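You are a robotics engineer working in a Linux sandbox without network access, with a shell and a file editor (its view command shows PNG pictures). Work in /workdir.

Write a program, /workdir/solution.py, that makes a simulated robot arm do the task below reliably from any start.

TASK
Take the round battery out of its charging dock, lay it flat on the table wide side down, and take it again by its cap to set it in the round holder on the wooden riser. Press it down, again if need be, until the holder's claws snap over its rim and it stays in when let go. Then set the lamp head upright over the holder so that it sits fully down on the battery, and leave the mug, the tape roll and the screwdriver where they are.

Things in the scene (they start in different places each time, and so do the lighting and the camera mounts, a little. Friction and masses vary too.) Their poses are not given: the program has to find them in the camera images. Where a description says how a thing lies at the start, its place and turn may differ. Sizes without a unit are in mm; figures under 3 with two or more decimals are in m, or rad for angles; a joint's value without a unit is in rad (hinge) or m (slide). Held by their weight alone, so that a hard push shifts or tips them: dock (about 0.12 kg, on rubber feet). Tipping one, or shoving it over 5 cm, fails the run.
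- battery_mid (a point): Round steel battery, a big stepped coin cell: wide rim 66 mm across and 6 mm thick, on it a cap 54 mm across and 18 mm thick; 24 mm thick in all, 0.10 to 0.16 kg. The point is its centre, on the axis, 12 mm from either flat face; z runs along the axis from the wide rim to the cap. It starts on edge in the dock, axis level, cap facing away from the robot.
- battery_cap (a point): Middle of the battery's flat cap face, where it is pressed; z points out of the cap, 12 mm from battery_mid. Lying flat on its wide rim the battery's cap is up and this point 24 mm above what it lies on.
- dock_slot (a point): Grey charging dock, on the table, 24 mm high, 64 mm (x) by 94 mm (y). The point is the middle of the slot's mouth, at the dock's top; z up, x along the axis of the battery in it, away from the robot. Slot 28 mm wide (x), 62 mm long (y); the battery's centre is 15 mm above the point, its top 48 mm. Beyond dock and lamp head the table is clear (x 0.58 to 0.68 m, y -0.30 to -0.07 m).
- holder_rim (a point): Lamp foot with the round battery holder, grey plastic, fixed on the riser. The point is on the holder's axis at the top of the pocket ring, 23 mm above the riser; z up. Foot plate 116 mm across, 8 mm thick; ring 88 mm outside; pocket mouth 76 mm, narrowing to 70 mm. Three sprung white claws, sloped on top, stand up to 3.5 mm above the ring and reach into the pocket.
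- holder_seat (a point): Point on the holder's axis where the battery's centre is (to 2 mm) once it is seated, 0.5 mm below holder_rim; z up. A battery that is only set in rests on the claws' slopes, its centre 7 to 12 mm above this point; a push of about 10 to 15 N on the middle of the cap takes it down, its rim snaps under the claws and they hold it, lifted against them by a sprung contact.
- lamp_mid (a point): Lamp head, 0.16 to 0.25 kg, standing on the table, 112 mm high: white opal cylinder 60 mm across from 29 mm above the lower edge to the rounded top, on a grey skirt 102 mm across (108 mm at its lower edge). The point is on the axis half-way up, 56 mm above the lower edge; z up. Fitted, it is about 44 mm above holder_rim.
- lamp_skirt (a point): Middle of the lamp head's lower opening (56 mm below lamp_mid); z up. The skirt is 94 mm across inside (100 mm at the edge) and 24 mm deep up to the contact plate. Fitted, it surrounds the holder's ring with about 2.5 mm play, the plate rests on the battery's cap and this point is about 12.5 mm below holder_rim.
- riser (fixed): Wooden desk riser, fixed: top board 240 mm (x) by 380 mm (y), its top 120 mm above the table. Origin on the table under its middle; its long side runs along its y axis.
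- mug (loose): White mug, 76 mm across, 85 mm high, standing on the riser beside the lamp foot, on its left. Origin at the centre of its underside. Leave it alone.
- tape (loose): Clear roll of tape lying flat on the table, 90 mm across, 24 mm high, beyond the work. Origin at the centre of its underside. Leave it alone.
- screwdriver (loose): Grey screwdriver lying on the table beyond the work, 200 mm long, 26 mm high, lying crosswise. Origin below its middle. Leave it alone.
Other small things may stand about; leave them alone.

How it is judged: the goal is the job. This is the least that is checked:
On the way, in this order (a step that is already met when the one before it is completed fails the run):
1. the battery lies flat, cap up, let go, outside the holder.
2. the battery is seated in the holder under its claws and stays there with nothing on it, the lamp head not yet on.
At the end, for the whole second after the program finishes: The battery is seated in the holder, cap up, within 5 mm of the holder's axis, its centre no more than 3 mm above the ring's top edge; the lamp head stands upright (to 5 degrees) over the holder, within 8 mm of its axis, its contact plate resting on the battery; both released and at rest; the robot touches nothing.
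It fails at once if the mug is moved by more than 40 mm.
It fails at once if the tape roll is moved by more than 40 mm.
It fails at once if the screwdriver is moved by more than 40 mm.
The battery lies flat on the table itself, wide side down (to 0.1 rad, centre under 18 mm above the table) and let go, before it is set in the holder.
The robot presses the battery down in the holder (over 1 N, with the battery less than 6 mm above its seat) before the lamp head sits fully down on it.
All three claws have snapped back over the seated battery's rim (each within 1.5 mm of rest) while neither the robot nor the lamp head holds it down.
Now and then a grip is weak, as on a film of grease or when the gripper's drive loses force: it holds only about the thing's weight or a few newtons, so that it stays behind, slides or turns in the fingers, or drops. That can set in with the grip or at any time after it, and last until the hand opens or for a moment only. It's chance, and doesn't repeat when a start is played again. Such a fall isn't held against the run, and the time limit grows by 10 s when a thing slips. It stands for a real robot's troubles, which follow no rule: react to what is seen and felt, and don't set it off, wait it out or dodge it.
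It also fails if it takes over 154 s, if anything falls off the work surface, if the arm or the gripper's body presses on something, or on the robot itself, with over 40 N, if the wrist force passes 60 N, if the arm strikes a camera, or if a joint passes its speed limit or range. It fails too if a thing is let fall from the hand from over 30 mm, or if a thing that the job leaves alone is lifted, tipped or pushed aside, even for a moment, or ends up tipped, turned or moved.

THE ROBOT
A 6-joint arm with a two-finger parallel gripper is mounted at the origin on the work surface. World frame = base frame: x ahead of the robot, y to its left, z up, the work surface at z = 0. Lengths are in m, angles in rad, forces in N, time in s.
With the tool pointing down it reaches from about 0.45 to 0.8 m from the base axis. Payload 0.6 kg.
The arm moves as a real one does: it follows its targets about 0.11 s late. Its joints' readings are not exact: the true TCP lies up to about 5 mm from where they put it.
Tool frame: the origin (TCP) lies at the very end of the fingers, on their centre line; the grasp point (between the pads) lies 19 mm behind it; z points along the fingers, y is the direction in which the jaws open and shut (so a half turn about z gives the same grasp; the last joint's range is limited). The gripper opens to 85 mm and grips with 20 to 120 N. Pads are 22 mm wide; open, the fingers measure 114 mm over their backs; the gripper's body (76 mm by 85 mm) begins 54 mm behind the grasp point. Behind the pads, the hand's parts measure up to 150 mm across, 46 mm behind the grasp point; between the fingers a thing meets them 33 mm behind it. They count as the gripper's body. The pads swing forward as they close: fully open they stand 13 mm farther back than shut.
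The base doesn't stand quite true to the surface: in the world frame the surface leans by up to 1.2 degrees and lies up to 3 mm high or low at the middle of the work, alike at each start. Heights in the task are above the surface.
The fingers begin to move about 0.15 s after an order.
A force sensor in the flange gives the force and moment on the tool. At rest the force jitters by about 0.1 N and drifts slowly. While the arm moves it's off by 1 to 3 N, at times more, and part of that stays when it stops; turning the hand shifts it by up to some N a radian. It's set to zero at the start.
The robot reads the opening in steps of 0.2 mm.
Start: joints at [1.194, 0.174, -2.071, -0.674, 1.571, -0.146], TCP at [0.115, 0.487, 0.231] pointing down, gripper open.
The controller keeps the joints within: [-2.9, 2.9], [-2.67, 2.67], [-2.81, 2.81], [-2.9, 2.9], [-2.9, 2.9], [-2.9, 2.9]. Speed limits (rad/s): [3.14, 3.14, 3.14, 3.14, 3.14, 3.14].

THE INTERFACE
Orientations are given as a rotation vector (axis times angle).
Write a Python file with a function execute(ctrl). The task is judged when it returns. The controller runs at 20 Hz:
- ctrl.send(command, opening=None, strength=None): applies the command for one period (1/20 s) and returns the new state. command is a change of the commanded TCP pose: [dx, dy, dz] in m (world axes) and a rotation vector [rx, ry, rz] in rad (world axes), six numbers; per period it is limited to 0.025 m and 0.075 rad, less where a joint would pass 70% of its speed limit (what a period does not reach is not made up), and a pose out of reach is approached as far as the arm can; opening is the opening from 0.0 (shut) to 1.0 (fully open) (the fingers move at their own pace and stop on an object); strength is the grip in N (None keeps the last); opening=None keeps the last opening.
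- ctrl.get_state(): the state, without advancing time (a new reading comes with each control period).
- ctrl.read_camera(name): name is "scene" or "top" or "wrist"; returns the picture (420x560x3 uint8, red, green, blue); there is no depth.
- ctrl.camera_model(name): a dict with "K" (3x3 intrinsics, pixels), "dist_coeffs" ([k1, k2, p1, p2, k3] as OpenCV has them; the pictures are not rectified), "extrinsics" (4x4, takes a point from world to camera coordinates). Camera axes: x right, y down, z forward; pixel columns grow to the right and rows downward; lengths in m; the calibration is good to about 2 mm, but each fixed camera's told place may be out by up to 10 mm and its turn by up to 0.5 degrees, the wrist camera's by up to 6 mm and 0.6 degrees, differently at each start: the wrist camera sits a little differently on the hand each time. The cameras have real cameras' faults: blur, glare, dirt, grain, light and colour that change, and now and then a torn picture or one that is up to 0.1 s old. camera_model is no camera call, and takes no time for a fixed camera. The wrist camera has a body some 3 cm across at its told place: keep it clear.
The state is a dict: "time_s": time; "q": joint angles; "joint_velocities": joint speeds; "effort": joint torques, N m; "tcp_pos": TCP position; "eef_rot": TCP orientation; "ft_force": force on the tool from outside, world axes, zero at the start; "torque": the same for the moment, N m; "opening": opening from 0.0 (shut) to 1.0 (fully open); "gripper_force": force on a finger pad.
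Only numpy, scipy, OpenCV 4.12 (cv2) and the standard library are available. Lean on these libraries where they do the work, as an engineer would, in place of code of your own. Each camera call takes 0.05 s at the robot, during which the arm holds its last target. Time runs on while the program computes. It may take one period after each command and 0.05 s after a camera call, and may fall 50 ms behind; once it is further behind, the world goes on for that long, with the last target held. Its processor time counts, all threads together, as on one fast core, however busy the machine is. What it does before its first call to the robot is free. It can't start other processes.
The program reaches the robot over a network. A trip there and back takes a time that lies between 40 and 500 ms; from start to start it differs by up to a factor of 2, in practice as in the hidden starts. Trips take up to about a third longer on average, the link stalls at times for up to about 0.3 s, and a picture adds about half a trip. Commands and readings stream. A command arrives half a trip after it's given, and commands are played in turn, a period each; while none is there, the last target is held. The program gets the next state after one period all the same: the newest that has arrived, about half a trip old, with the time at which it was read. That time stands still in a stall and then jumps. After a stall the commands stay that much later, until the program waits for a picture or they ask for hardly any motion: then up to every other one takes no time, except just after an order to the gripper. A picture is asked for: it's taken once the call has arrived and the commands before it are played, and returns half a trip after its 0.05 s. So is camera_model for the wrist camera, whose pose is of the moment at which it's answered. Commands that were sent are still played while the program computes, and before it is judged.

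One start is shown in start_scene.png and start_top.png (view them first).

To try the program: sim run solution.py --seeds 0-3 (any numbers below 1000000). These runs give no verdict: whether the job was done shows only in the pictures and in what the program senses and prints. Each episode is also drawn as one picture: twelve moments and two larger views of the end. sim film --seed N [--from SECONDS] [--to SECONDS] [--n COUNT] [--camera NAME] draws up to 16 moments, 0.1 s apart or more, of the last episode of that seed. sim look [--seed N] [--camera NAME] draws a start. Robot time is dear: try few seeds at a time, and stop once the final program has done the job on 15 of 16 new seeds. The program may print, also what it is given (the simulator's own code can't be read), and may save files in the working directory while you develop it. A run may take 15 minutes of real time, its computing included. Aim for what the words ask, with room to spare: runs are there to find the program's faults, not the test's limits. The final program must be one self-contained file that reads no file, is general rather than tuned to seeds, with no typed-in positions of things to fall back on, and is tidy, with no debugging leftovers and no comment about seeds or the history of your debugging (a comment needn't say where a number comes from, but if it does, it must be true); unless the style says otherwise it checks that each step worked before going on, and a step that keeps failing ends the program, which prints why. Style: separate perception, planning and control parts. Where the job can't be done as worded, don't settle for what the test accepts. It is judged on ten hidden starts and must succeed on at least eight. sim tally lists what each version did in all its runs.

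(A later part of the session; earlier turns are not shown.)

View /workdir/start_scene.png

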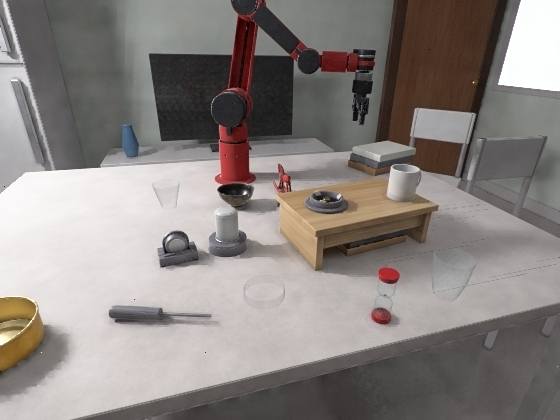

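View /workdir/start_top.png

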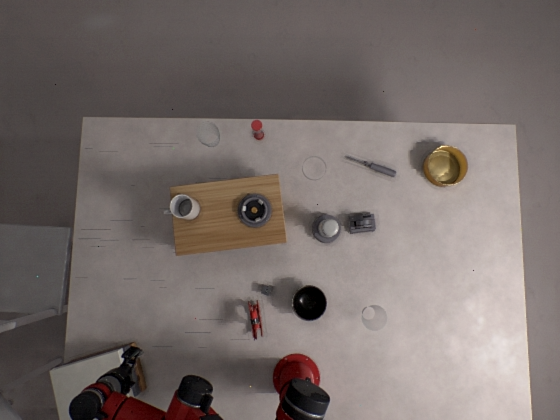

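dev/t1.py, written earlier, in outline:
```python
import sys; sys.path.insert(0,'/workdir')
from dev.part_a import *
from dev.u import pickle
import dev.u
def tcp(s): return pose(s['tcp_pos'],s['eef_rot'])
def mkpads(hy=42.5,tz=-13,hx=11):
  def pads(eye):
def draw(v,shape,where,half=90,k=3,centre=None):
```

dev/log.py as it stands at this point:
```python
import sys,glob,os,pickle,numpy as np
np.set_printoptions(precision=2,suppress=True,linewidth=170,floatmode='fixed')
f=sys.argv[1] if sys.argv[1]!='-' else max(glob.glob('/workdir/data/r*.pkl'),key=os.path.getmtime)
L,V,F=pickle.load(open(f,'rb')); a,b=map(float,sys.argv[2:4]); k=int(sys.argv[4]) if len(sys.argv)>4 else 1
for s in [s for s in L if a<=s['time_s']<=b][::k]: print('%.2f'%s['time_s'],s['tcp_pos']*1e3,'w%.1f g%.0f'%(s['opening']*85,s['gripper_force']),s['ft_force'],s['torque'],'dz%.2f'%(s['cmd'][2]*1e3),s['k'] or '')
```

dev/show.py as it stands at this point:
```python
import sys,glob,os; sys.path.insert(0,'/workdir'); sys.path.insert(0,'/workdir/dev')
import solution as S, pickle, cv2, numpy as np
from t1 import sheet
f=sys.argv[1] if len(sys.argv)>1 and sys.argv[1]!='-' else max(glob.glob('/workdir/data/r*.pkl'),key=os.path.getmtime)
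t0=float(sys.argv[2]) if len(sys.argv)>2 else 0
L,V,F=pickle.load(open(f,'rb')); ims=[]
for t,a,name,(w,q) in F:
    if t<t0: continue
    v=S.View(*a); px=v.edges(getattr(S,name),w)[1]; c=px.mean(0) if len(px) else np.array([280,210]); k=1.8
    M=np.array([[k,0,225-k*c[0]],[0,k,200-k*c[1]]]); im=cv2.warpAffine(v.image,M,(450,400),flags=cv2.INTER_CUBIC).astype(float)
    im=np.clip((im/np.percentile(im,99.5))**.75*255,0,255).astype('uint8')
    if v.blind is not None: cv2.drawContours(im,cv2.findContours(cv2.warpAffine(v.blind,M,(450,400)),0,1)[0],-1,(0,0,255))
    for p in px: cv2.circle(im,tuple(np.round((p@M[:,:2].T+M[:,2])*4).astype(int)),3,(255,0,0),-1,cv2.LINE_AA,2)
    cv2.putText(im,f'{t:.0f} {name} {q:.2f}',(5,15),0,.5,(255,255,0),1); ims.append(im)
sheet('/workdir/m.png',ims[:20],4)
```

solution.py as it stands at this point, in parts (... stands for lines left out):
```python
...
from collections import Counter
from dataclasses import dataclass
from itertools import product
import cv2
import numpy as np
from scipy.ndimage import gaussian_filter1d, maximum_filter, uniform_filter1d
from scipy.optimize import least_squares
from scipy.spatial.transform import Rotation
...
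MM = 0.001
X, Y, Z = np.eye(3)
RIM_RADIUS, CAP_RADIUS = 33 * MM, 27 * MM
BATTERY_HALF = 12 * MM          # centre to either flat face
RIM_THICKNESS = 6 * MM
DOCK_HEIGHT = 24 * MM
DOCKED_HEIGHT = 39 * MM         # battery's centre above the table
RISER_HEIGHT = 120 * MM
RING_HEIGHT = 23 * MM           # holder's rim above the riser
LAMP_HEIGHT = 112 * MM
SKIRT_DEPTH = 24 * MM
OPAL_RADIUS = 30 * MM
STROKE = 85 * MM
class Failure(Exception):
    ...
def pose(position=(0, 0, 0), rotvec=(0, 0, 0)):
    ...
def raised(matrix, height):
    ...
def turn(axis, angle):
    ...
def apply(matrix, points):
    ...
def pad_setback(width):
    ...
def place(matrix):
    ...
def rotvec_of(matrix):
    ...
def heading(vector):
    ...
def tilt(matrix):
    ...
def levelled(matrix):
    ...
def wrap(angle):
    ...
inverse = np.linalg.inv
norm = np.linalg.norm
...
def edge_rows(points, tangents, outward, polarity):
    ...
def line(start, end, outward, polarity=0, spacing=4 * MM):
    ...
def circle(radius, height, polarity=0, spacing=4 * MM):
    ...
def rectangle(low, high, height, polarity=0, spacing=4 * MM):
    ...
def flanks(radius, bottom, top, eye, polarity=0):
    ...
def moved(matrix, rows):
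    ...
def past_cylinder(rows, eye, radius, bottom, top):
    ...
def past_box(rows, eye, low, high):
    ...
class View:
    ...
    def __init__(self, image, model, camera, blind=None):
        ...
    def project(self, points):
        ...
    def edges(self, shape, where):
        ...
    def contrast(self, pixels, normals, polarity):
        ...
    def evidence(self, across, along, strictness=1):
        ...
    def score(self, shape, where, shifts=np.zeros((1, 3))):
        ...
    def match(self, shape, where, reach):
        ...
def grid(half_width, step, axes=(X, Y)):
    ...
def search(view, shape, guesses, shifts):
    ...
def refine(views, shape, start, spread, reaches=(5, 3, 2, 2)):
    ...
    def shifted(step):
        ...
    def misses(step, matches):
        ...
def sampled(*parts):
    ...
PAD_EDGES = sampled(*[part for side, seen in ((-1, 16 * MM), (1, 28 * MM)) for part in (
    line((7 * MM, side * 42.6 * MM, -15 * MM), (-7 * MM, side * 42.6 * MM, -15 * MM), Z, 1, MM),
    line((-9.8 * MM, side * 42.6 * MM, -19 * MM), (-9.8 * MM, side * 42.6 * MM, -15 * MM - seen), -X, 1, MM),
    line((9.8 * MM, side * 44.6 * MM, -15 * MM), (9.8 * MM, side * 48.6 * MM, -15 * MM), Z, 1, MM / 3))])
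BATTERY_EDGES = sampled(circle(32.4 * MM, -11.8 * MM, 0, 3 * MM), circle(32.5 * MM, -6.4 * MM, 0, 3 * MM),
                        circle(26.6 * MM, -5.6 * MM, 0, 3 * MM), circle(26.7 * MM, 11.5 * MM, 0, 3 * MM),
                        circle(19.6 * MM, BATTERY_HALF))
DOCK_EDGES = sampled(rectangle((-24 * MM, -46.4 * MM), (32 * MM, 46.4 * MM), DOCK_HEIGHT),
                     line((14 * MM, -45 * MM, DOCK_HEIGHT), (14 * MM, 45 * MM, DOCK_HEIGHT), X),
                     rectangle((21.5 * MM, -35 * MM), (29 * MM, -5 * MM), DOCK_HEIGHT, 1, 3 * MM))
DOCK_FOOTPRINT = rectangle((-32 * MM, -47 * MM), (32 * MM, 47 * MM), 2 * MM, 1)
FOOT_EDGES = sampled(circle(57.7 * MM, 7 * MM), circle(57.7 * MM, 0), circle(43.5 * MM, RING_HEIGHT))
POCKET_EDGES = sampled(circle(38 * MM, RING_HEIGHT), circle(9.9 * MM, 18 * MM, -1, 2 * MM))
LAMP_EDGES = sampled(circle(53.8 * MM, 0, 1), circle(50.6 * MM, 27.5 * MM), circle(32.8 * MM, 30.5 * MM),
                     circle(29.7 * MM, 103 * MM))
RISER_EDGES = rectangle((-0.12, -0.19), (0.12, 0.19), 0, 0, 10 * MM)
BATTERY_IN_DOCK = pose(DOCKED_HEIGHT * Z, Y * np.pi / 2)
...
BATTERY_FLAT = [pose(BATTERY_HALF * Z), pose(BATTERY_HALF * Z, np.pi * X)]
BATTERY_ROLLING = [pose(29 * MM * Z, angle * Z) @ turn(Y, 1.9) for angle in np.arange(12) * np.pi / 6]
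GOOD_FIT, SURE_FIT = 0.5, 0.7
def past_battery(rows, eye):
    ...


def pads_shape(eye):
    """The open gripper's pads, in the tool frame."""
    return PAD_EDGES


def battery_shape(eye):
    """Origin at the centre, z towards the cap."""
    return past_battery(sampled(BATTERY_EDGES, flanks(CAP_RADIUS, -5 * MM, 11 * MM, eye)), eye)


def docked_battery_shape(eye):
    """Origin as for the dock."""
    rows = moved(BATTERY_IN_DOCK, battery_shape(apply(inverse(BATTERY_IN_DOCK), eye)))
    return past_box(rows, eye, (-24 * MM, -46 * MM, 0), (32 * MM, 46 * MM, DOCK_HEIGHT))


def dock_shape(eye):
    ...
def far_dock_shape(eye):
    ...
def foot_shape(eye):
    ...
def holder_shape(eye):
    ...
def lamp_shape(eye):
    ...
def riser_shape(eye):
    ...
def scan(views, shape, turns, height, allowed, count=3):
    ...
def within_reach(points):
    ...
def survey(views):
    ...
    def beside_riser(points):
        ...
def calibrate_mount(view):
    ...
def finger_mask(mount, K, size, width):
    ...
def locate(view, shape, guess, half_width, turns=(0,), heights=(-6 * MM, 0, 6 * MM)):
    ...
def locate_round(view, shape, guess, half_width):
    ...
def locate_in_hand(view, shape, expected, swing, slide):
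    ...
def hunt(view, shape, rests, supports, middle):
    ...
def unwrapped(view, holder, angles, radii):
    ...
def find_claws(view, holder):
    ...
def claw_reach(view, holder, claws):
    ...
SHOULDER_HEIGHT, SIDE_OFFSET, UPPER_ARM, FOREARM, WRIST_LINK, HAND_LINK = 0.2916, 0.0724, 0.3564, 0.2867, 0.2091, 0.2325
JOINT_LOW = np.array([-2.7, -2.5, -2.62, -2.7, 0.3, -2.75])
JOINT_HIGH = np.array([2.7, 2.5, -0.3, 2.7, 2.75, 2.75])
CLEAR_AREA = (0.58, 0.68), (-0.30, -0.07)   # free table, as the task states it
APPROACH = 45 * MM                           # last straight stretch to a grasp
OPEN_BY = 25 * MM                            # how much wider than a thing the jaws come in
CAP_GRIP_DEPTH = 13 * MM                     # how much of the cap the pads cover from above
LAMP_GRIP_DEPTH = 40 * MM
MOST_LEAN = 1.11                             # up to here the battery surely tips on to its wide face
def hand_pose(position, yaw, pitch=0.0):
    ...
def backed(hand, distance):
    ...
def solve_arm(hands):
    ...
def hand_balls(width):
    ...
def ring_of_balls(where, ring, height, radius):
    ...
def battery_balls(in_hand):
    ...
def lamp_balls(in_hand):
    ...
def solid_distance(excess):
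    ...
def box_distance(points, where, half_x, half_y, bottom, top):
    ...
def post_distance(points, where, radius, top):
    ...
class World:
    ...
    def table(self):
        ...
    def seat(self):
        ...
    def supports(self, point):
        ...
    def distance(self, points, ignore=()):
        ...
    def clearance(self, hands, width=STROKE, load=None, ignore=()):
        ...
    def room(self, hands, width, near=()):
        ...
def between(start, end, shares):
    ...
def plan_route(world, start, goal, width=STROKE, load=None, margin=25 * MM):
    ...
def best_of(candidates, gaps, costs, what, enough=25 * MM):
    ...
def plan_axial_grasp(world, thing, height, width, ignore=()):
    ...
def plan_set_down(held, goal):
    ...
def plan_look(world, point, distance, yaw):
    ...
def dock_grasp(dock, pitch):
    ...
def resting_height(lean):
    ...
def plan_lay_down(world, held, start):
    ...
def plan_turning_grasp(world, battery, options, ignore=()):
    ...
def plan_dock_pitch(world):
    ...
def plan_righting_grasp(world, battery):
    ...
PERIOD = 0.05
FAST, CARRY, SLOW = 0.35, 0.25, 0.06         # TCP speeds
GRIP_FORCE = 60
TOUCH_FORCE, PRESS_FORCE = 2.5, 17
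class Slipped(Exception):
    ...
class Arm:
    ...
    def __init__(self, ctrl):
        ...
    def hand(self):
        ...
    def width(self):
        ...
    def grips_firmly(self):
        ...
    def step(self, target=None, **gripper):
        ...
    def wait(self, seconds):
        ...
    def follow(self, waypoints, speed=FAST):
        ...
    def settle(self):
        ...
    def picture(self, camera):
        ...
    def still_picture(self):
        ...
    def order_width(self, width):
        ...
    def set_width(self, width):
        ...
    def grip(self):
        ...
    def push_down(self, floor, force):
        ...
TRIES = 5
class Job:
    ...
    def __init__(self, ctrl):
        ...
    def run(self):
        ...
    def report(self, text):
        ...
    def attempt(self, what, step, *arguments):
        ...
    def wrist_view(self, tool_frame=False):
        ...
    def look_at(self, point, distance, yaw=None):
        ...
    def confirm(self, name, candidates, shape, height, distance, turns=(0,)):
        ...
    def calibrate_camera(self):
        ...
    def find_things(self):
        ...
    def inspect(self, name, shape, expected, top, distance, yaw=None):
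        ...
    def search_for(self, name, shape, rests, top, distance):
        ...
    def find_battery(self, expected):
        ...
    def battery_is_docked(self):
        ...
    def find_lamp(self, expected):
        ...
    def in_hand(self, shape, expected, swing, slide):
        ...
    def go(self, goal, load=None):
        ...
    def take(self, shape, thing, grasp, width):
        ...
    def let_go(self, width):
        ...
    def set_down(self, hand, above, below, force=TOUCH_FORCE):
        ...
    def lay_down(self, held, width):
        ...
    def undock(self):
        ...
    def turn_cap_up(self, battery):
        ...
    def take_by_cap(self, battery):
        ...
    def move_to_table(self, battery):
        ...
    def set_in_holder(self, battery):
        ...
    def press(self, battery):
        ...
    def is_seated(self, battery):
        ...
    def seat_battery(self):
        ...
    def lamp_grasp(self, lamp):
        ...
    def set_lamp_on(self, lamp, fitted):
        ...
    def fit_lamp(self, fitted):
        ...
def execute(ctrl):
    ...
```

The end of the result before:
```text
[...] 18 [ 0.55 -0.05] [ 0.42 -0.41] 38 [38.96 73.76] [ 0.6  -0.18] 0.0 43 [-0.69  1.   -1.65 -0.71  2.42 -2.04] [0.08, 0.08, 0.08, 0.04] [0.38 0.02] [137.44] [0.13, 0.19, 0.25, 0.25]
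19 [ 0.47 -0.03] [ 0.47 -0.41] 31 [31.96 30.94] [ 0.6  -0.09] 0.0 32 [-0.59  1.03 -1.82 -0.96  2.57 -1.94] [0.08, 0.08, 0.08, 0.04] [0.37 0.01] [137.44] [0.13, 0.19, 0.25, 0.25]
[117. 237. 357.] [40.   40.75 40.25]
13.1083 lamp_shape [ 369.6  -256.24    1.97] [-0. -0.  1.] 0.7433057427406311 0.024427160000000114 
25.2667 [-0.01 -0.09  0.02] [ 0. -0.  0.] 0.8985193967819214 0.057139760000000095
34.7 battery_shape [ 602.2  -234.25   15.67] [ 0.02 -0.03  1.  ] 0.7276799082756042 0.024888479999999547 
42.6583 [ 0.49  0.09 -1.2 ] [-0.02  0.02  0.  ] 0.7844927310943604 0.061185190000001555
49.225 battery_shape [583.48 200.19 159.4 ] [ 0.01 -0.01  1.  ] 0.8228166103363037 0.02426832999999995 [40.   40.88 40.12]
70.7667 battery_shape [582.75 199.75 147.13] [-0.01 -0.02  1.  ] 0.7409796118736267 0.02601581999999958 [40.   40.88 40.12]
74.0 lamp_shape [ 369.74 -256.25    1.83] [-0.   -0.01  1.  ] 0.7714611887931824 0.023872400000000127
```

```bash
cd /workdir; time sim run dev/rec.py --seeds 9,14,16,0
```

```text
seed 9: ran (150.23 s, 5.22 s of it while the program computed)
  peaks (forces smoothed over 0.04 s; joint_speed as a share of its limit): {'wrist_N': 24.06, 'joint_speed': 0.7}
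  printed:
       9.3 s  holder at [0.554 0.161 0.122], fit 0.83
      12.2 s  lamp head at [ 0.517 -0.215  0.003], fit 0.75
      14.3 s  dock at [ 0.376 -0.208  0.004], fit 0.76
      14.3 s  take the battery from the dock and lay it down
      21.3 s  in hand: 0.8 mm and 0.00 rad off, fit 0.78, grip 63 N
      26.0 s  in hand: 0.7 mm and 0.01 rad off, fit 0.86, grip 63 N
      29.6 s  set down -0.3 mm from the expected height, 2.6 N
      34.3 s  battery at [ 0.627 -0.283  0.015], tilt 0.01, fit 0.70
      34.3 s  set the battery in the holder
      38.9 s  in hand: 2.7 mm and 0.01 rad off, fit 0.67, grip 64 N
      43.4 s  in hand: 0.8 mm and 0.00 rad off, fit 0.72, grip 64 N
      46.2 s  set down +4.5 mm from the expected height, 2.8 N
      49.4 s  battery at [0.553 0.161 0.161], tilt 0.02, fit 0.77
      49.4 s  press the battery down
      59.3 s  pressed with 17.1 N to +0.4 mm
      61.7 s  battery at [0.553 0.161 0.143], tilt 0.04, fit 0.69
      61.7 s  battery -1.5 mm above its seat, claws [-0.1 -0.1  0. ] mm out
      64.5 s  lamp head at [ 0.517 -0.215  0.003], tilt 0.01, fit 0.73
      64.5 s  set the lamp head on
      69.0 s  in hand: 2.1 mm and 0.02 rad off, fit 0.67, grip 65 N
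      73.2 s  in hand: 1.3 mm and 0.00 rad off, fit 0.69, grip 65 N
      79.6 s  set down +4.8 mm from the expected height, 5.2 N
      82.8 s  lamp head at [0.554 0.16  0.137], tilt 0.01, fit 0.70
      82.8 s  set the lamp head on
      87.4 s  in hand: 1.4 mm and 0.01 rad off, fit 0.65, grip 66 N
      89.7 s  in hand: 1.5 mm and 0.01 rad off, fit 0.67, grip 66 N
      95.6 s  set down +5.9 mm from the expected height, 5.7 N
      98.7 s  lamp head at [0.555 0.161 0.138], tilt 0.01, fit 0.72
      98.7 s  set the lamp head on
     103.3 s  in hand: 1.5 mm and 0.01 rad off, fit 0.61, grip 67 N
     105.6 s  in hand: 2.0 mm and 0.01 rad off, fit 0.67, grip 67 N
     111.3 s  set down +6.3 mm from the expected height, 5.1 N
     114.5 s  lamp head at [0.554 0.161 0.137], tilt 0.00, fit 0.69
     114.5 s  set the lamp head on
     117.9 s  the grip is weak, gripping again
     121.1 s  in hand: 1.1 mm and 0.00 rad off, fit 0.65, grip 65 N
     123.4 s  in hand: 1.6 mm and 0.00 rad off, fit 0.72, grip 65 N
     129.6 s  set down +5.0 mm from the expected height, 5.1 N
     132.7 s  lamp head at [0.555 0.161 0.138], tilt 0.01, fit 0.68
     132.7 s  set the lamp head on
     137.3 s  in hand: 1.5 mm and 0.01 rad off, fit 0.64, grip 67 N
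     139.6 s  in hand: 1.4 mm and 0.00 rad off, fit 0.64, grip 66 N
     145.4 s  set down +6.1 mm from the expected height, 6.7 N
     148.6 s  lamp head at [0.555 0.161 0.137], tilt 0.00, fit 0.71
    Stopped: could not set the lamp head on in 5 tries.
    /workdir/data/r219453664.pkl
seed 14: ran (87.21 s, 4.6 s of it while the program computed)
  peaks (forces smoothed over 0.04 s; joint_speed as a share of its limit): {'wrist_N': 23.03, 'joint_speed': 0.5}
  printed:
      10.0 s  holder at [0.654 0.208 0.123], fit 0.84
      13.0 s  lamp head at [ 0.579 -0.24  -0.001], fit 0.70
      15.3 s  dock at [ 0.407 -0.193  0.001], fit 0.76
      15.3 s  take the battery from the dock and lay it down
      21.9 s  in hand: 3.6 mm and 0.02 rad off, fit 0.73, grip 63 N
      26.2 s  in hand: 1.3 mm and 0.02 rad off, fit 0.75, grip 63 N
      29.8 s  set down +1.3 mm from the expected height, 3.3 N
      34.9 s  battery at [ 0.606 -0.088  0.017], tilt 0.02, fit 0.71
      34.9 s  set the battery in the holder
      39.5 s  in hand: 3.1 mm and 0.01 rad off, fit 0.73, grip 52 N
      43.5 s  in hand: 1.2 mm and 0.01 rad off, fit 0.71, grip 52 N
      46.3 s  set down +4.8 mm from the expected height, 2.7 N
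      49.5 s  battery at [0.654 0.208 0.16 ], tilt 0.03, fit 0.74
      49.5 s  press the battery down
      60.0 s  pressed with 17.1 N to -0.2 mm
      62.4 s  battery at [0.654 0.208 0.147], tilt 0.03, fit 0.73
      62.4 s  battery +1.7 mm above its seat, claws [-0.1 -0.1 -0.5] mm out
      65.4 s  lamp head at [ 0.579 -0.239  0.002], tilt 0.01, fit 0.76
      65.4 s  set the lamp head on
      70.0 s  in hand: 1.7 mm and 0.02 rad off, fit 0.66, grip 65 N
      74.4 s  in hand: 0.9 mm and 0.01 rad off, fit 0.75, grip 65 N
      82.4 s  set down +0.5 mm from the expected height, 5.3 N
      85.6 s  lamp head at [0.655 0.209 0.136], tilt 0.01, fit 0.71
      85.6 s  done
    /workdir/data/r219400644.pkl
seed 16: ran (100.15 s, 5.04 s of it while the program computed)
  peaks (forces smoothed over 0.04 s; joint_speed as a share of its limit): {'wrist_N': 24.14, 'joint_speed': 0.46}
  printed:
       9.9 s  holder at [0.636 0.151 0.122], fit 0.84
      12.6 s  lamp head at [ 0.485 -0.151  0.002], fit 0.81
      14.7 s  dock at [ 0.57  -0.251  0.002], fit 0.77
      14.7 s  take the battery from the dock and lay it down
      22.2 s  in hand: 0.6 mm and 0.01 rad off, fit 0.56, grip 63 N
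      26.2 s  in hand: 4.2 mm and 0.08 rad off, fit 0.90, grip 63 N
      27.9 s  in hand: 0.3 mm and 0.01 rad off, fit 0.86, grip 63 N
      31.2 s  set down +1.9 mm from the expected height, 3.2 N
      35.8 s  battery at [ 0.626 -0.092  0.016], tilt 0.01, fit 0.73
      35.8 s  set the battery in the holder
      40.3 s  in hand: 3.2 mm and 0.01 rad off, fit 0.79, grip 64 N
      44.1 s  in hand: 2.4 mm and 0.02 rad off, fit 0.79, grip 64 N
      47.0 s  set down +4.7 mm from the expected height, 2.5 N
      50.2 s  battery at [0.636 0.151 0.159], tilt 0.03, fit 0.81
      50.2 s  press the battery down
      60.5 s  pressed with 17.3 N to +0.0 mm
      62.8 s  battery at [0.638 0.153 0.156], tilt 0.03, fit 0.71
      62.8 s  battery +11.1 mm above its seat, claws [ 0.   0.1 -0.3] mm out
      62.8 s  press the battery down
      74.0 s  pressed with 19.1 N to -0.0 mm
      76.4 s  battery at [0.634 0.151 0.147], tilt 0.02, fit 0.75
      76.4 s  battery +2.4 mm above its seat, claws [ 0.   0.1 -0.3] mm out
      79.0 s  lamp head at [ 0.485 -0.151  0.003], tilt 0.01, fit 0.81
      79.0 s  set the lamp head on
      83.5 s  in hand: 0.6 mm and 0.02 rad off, fit 0.76, grip 65 N
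      87.5 s  in hand: 0.2 mm and 0.00 rad off, fit 0.76, grip 65 N
      95.4 s  set down -0.5 mm from the expected height, 5.1 N
      98.6 s  lamp head at [0.636 0.15  0.136], tilt 0.01, fit 0.71
      98.6 s  done
    /workdir/data/r219410394.pkl
seed 0: ran (84.97 s, 4.7 s of it while the program computed)
  peaks (forces smoothed over 0.04 s; joint_speed as a share of its limit): {'wrist_N': 23.02, 'joint_speed': 0.55}
  printed:
       9.4 s  holder at [0.675 0.121 0.122], fit 0.84
      11.9 s  lamp head at [ 0.43  -0.061  0.003], fit 0.73
      14.0 s  dock at [ 0.489 -0.234  0.002], fit 0.82
      14.0 s  take the battery from the dock and lay it down
      20.8 s  in hand: 2.0 mm and 0.01 rad off, fit 0.63, grip 62 N
      24.9 s  in hand: 1.6 mm and 0.01 rad off, fit 0.87, grip 62 N
      28.4 s  set down +0.4 mm from the expected height, 3.5 N
      32.6 s  battery at [ 0.627 -0.233  0.015], tilt 0.01, fit 0.83
      32.6 s  set the battery in the holder
      37.1 s  in hand: 3.9 mm and 0.04 rad off, fit 0.70, grip 64 N
      41.1 s  in hand: 3.1 mm and 0.02 rad off, fit 0.78, grip 64 N
      43.8 s  set down +4.6 mm from the expected height, 2.7 N
      46.9 s  battery at [0.674 0.12  0.157], tilt 0.03, fit 0.75
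      46.9 s  press the battery down
      56.7 s  pressed with 17.3 N to -0.3 mm
      59.0 s  battery at [0.675 0.121 0.147], tilt 0.01, fit 0.79
      59.0 s  battery +2.4 mm above its seat, claws [-0.1 -0.3 -0.1] mm out
      61.4 s  lamp head at [ 0.43  -0.061  0.002], tilt 0.01, fit 0.76
      61.4 s  set the lamp head on
      65.9 s  in hand: 0.7 mm and 0.01 rad off, fit 0.76, grip 65 N
      69.8 s  in hand: 0.8 mm and 0.02 rad off, fit 0.77, grip 65 N
      80.3 s  set down -3.2 mm from the expected height, 5.3 N
      83.3 s  lamp head at [0.677 0.121 0.138], tilt 0.01, fit 0.69
      83.3 s  done
    /workdir/data/r219395364.pkl
seed 0 drawn, picture: /workdir/pics/film_29_0.png
seed 9 drawn, picture: /workdir/pics/film_29_9.png
seed 14 drawn, picture: /workdir/pics/film_29_14.png
seed 16 drawn, picture: /workdir/pics/film_29_16.png
4 run

real	2m25.831s
user	0m0.019s
sys	0m0.011s
```

```bash
cd /workdir; cat > dev/t9.py <<'E'
import sys,glob; sys.path.insert(0,'/workdir'); sys.path.insert(0,'/workdir/dev')
import solution as S, pickle, cv2, numpy as np
from t1 import sheet
ims=[]
for f in ['r219453664','r219400644','r219410394','r219395364']:
  L,V,F=pickle.load(open(f'data/{f}.pkl','rb')); last={}
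  for e in F:
    if e[2]=='battery_shape' and 30<e[0]<64 and (e[0] not in last or e[3][1]>last[e[0]][3][1]+.05): last[e[0]]=e
  l=list(last.values())
  for t,a,name,(w,q) in [l[0],l[1],l[3],l[4]]:
    v=S.View(*a); px=v.edges(getattr(S,name),w)[1]; c=px.mean(0); k=2.6 if a[2][2,3]>0 else 2
    M=np.array([[k,0,225-k*c[0]],[0,k,200-k*c[1]]]); im=cv2.warpAffine(v.image,M,(450,400),flags=cv2.INTER_CUBIC).astype(float)
    im=np.clip((im/np.percentile(im,99.5))**.75*255,0,255).astype('uint8')
    for p in px: cv2.circle(im,tuple(np.round((p@M[:,:2].T+M[:,2])*4).astype(int)),3,(255,0,0),-1,cv2.LINE_AA,2)
    cv2.putText(im,f'{t:.0f} {q:.2f} {np.round(w[:3,3]*1e3,1)}',(5,15),0,.5,(255,0,0),1); ims.append(im)
sheet('/workdir/m.png',ims,4)
E
python3 dev/t9.py; python3 dev/log.py data/r219410394.pkl 53 62 5;echo;  python3 dev/log.py data/r219395364.pkl 72 81 5
```

View /workdir/m.png

View /workdir/pics/film_29_14.png

```text
53.03 [636.50 151.19 174.63] w0.0 g0 [-3.24  1.31  0.18] [ 0.05  0.14 -0.10] dz-0.30 
53.25 [636.49 151.18 174.61] w0.0 g0 [-3.03  1.85  0.32] [ 0.05  0.15 -0.08] dz-0.08 
53.53 [636.38 151.18 173.31] w0.0 g0 [-3.23  1.52  0.11] [ 0.06  0.14 -0.09] dz-0.30 
53.77 [636.41 151.18 172.32] w0.0 g0 [-3.38  1.53 -0.24] [ 0.06  0.18 -0.13] dz-0.25 
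54.00 [636.47 151.18 171.97] w0.0 g0 [-3.46  1.76  0.22] [ 0.06  0.16 -0.12] dz-0.08 
54.26 [636.39 151.18 170.37] w0.0 g0 [-3.55  1.69  0.07] [ 0.06  0.15 -0.11] dz-0.29 
54.49 [636.47 151.19 169.96] w0.0 g0 [-3.42  1.44  0.21] [ 0.04  0.16 -0.11] dz-0.08 
54.77 [636.72 151.23 169.27] w0.0 g1 [-3.95  1.23  1.71] [ 0.02  0.27 -0.08] dz-0.08 
55.02 [636.84 151.22 168.42] w0.0 g1 [-3.93  1.54  2.97] [ 0.03  0.29 -0.10] dz-0.11 
55.23 [636.78 151.23 167.89] w0.0 g2 [-4.19  1.84  3.55] [ 0.04  0.29 -0.08] dz-0.08 
55.53 [636.92 151.28 166.93] w0.0 g2 [-3.95  1.84  5.09] [ 0.08  0.28 -0.10] dz-0.29 
55.78 [636.99 151.28 166.40] w0.0 g3 [-3.67  1.98  5.55] [ 0.05  0.25 -0.11] dz-0.15 
56.00 [637.18 151.27 165.93] w0.0 g3 [-4.25  1.79  5.84] [ 0.06  0.28 -0.11] dz-0.15 
56.27 [637.46 151.25 165.55] w0.0 g4 [-4.91  1.47  7.79] [-0.00  0.47 -0.10] dz-0.08 
56.48 [636.88 151.14 164.18] w-0.0 g2 [-3.90  0.47  3.95] [-0.23  0.24 -0.11] dz-0.08 
56.78 [636.53 150.89 162.94] w-0.0 g3 [-5.11  0.31  5.67] [-0.17  0.56 -0.08] dz-0.30 
56.99 [636.69 150.95 162.77] w-0.0 g3 [-5.01  0.41  6.29] [-0.18  0.53 -0.10] dz-0.08 
57.28 [636.10 151.33 160.32] w0.0 g2 [-3.97  1.21  3.62] [-0.02  0.33 -0.10] dz-0.30 
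57.53 [636.30 151.33 159.83] w0.0 g2 [-4.25  1.36  3.65] [-0.02  0.37 -0.09] dz-0.30 
57.77 [636.51 151.34 159.21] w0.0 g2 [-4.42  1.32  3.94] [ 0.03  0.38 -0.11] dz-0.16 
58.03 [636.32 151.27 157.26] w0.0 g1 [-2.77  1.87  2.72] [ 0.11  0.08 -0.10] dz-0.30 
58.24 [636.40 151.29 157.13] w0.0 g2 [-4.09  1.23  3.69] [ 0.05  0.31 -0.10] dz-0.08 
58.52 [637.19 151.36 157.06] w0.0 g3 [-4.82  0.97  6.99] [-0.00  0.52 -0.09] dz-0.08 
58.78 [637.90 151.43 157.02] w0.0 g4 [-5.23  1.15  8.87] [-0.00  0.62 -0.10] dz-0.08 
59.03 [638.14 151.46 157.00] w0.0 g5 [-5.02  1.08  9.38] [-0.02  0.65 -0.09] dz-0.08 
59.28 [638.36 151.48 156.98] w0.0 g5 [-5.68  1.18 10.22] [-0.02  0.71 -0.09] dz-0.08 
59.50 [638.45 151.49 156.96] w0.0 g6 [-6.96  0.75 11.68] [-0.08  1.00 -0.10] dz-0.08 
59.77 [638.56 151.50 156.93] w0.0 g7 [-8.72  0.51 13.50] [-0.14  1.33 -0.09] dz-0.08 
60.00 [638.65 151.50 156.91] w0.0 g7 [-10.09   0.42  14.95] [-0.18  1.63 -0.08] dz-0.08 
60.26 [638.75 151.51 156.89] w0.0 g8 [-11.75   0.09  16.69] [-0.25  1.96 -0.09] dz-0.08 
60.53 [638.87 151.53 156.88] w0.0 g9 [-13.13  -0.33  18.58] [-0.31  2.29 -0.09] dz0.25 
60.77 [639.00 151.54 156.87] w0.0 g10 [-14.74  -0.61  19.94] [-0.35  2.58 -0.09] dz3.00 
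61.03 [637.71 151.33 157.11] w0.0 g2 [-1.38  1.81  4.77] [ 0.11 -0.12 -0.10] dz1.33 
61.23 [634.50 150.91 160.08] w0.0 g0 [-3.22  1.51 -0.44] [ 0.07  0.16 -0.10] dz0.99 
61.53 [636.51 151.16 180.02] w0.0 g0 [-3.40  1.28  0.32] [ 0.07  0.16 -0.11] dz5.83 
61.78 [635.43 150.97 182.49] w15.7 g0 [-2.60  1.68 -0.89] [ 0.08  0.11 -0.09] dz0.08 

72.03 [675.62 120.92 219.93] w58.5 g65 [ 5.11 -4.99 -1.40] [-0.19 -0.16 -0.07] dz-0.12 
72.28 [675.54 120.92 219.75] w58.5 g65 [ 5.50 -4.71 -1.46] [-0.18 -0.17 -0.06] dz-0.08 
72.52 [675.44 120.90 218.62] w58.5 g65 [ 5.41 -4.93 -1.41] [-0.17 -0.18 -0.05] dz-0.15 
72.77 [675.47 120.91 218.01] w58.5 g65 [ 5.27 -4.81 -1.25] [-0.17 -0.17 -0.07] dz-0.09 
73.03 [675.50 120.91 217.42] w58.5 g65 [ 5.28 -4.81 -1.59] [-0.17 -0.17 -0.07] dz-0.10 
73.28 [675.46 120.90 216.64] w58.5 g65 [ 5.03 -4.67 -1.51] [-0.18 -0.17 -0.05] dz-0.12 
73.53 [675.47 120.92 216.14] w58.5 g65 [ 5.19 -5.15 -1.43] [-0.17 -0.14 -0.05] dz-0.10 
73.77 [675.39 120.90 215.07] w58.5 g65 [ 5.09 -4.56 -1.42] [-0.16 -0.16 -0.03] dz-0.24 
74.03 [675.47 120.91 214.75] w58.5 g65 [ 5.08 -4.71 -1.40] [-0.17 -0.16 -0.05] dz-0.08 
74.28 [675.37 120.90 213.56] w58.5 g65 [ 5.01 -4.73 -1.53] [-0.17 -0.16 -0.06] dz-0.30 
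74.38 [675.44 120.91 213.49] w58.5 g65 [ 4.93 -5.11 -1.31] [-0.18 -0.14 -0.04] dz-0.08 
74.76 [675.41 120.91 212.72] w58.5 g65 [ 4.95 -4.73 -1.31] [-0.15 -0.13 -0.05] dz-0.18 
75.03 [675.36 120.90 211.68] w58.5 g65 [ 4.98 -4.65 -1.61] [-0.15 -0.16 -0.06] dz-0.30 
75.27 [675.46 120.91 211.33] w58.5 g65 [ 4.97 -4.48 -1.49] [-0.17 -0.17 -0.06] dz-0.08 
75.52 [675.46 120.91 210.50] w58.5 g65 [ 5.05 -4.77 -1.54] [-0.16 -0.16 -0.05] dz-0.29 
75.78 [675.50 120.91 210.00] w58.5 g65 [ 5.18 -4.79 -1.06] [-0.16 -0.17 -0.06] dz-0.08 
76.03 [675.50 120.91 209.27] w58.5 g65 [ 4.66 -4.79 -1.26] [-0.17 -0.17 -0.06] dz-0.08 
76.28 [675.45 120.91 208.41] w58.5 g65 [ 5.05 -4.55 -1.42] [-0.16 -0.17 -0.06] dz-0.08 
76.53 [675.49 120.92 208.01] w58.5 g65 [ 4.89 -4.72 -1.67] [-0.16 -0.16 -0.05] dz-0.08 
76.76 [675.39 120.91 206.80] w58.5 g65 [ 4.87 -4.85 -1.45] [-0.17 -0.15 -0.04] dz-0.30 
77.02 [675.49 120.91 206.61] w58.5 g65 [ 4.63 -4.80 -1.52] [-0.18 -0.15 -0.04] dz-0.08 
77.24 [675.50 120.92 205.83] w58.5 g65 [ 4.86 -4.45 -1.27] [-0.17 -0.16 -0.05] dz-0.19 
77.53 [675.51 120.91 205.11] w58.5 g65 [ 4.82 -4.64 -1.27] [-0.17 -0.16 -0.05] dz-0.08 
77.78 [675.49 120.91 204.54] w58.5 g65 [ 5.11 -4.79 -1.48] [-0.17 -0.16 -0.05] dz-0.08 
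78.03 [675.40 120.89 203.44] w58.5 g65 [ 5.20 -4.81 -1.23] [-0.16 -0.15 -0.06] dz-0.27 
78.28 [675.46 120.88 203.16] w58.5 g65 [ 5.07 -4.50 -1.53] [-0.17 -0.16 -0.07] dz-0.08 
78.48 [675.44 120.88 202.16] w58.5 g65 [ 4.98 -5.12 -1.43] [-0.16 -0.16 -0.04] dz-0.19 
78.78 [675.48 120.89 201.67] w58.5 g65 [ 4.86 -4.63 -1.26] [-0.15 -0.15 -0.05] dz-0.08 
78.88 [675.46 120.88 201.47] w58.5 g65 [ 4.99 -4.64 -1.36] [-0.16 -0.16 -0.05] dz-0.08 
79.28 [675.46 120.89 200.31] w58.5 g65 [ 5.07 -4.63 -1.27] [-0.17 -0.15 -0.05] dz-0.30 
79.46 [675.53 120.90 200.29] w58.5 g65 [ 4.97 -4.75 -0.61] [-0.17 -0.11 -0.06] dz-0.08 
79.77 [675.82 121.02 199.68] w58.5 g65 [ 4.52 -4.77  1.52] [-0.11  0.00 -0.06] dz-0.11 
80.03 [675.79 121.02 199.11] w58.5 g65 [ 4.76 -4.86  1.77] [-0.10 -0.07 -0.05] dz-0.23 
80.28 [675.94 121.06 199.04] w58.5 g65 [ 3.90 -4.91  4.38] [-0.11  0.22 -0.05] dz2.65 
80.53 [676.35 121.08 199.00] w58.5 g65 [ 3.88 -5.05  6.77] [-0.15  0.29 -0.07] dz0.00 
80.75 [676.05 120.99 199.06] w58.5 g65 [ 6.10 -4.35  3.85] [-0.04 -0.39 -0.05] dz0.00
```

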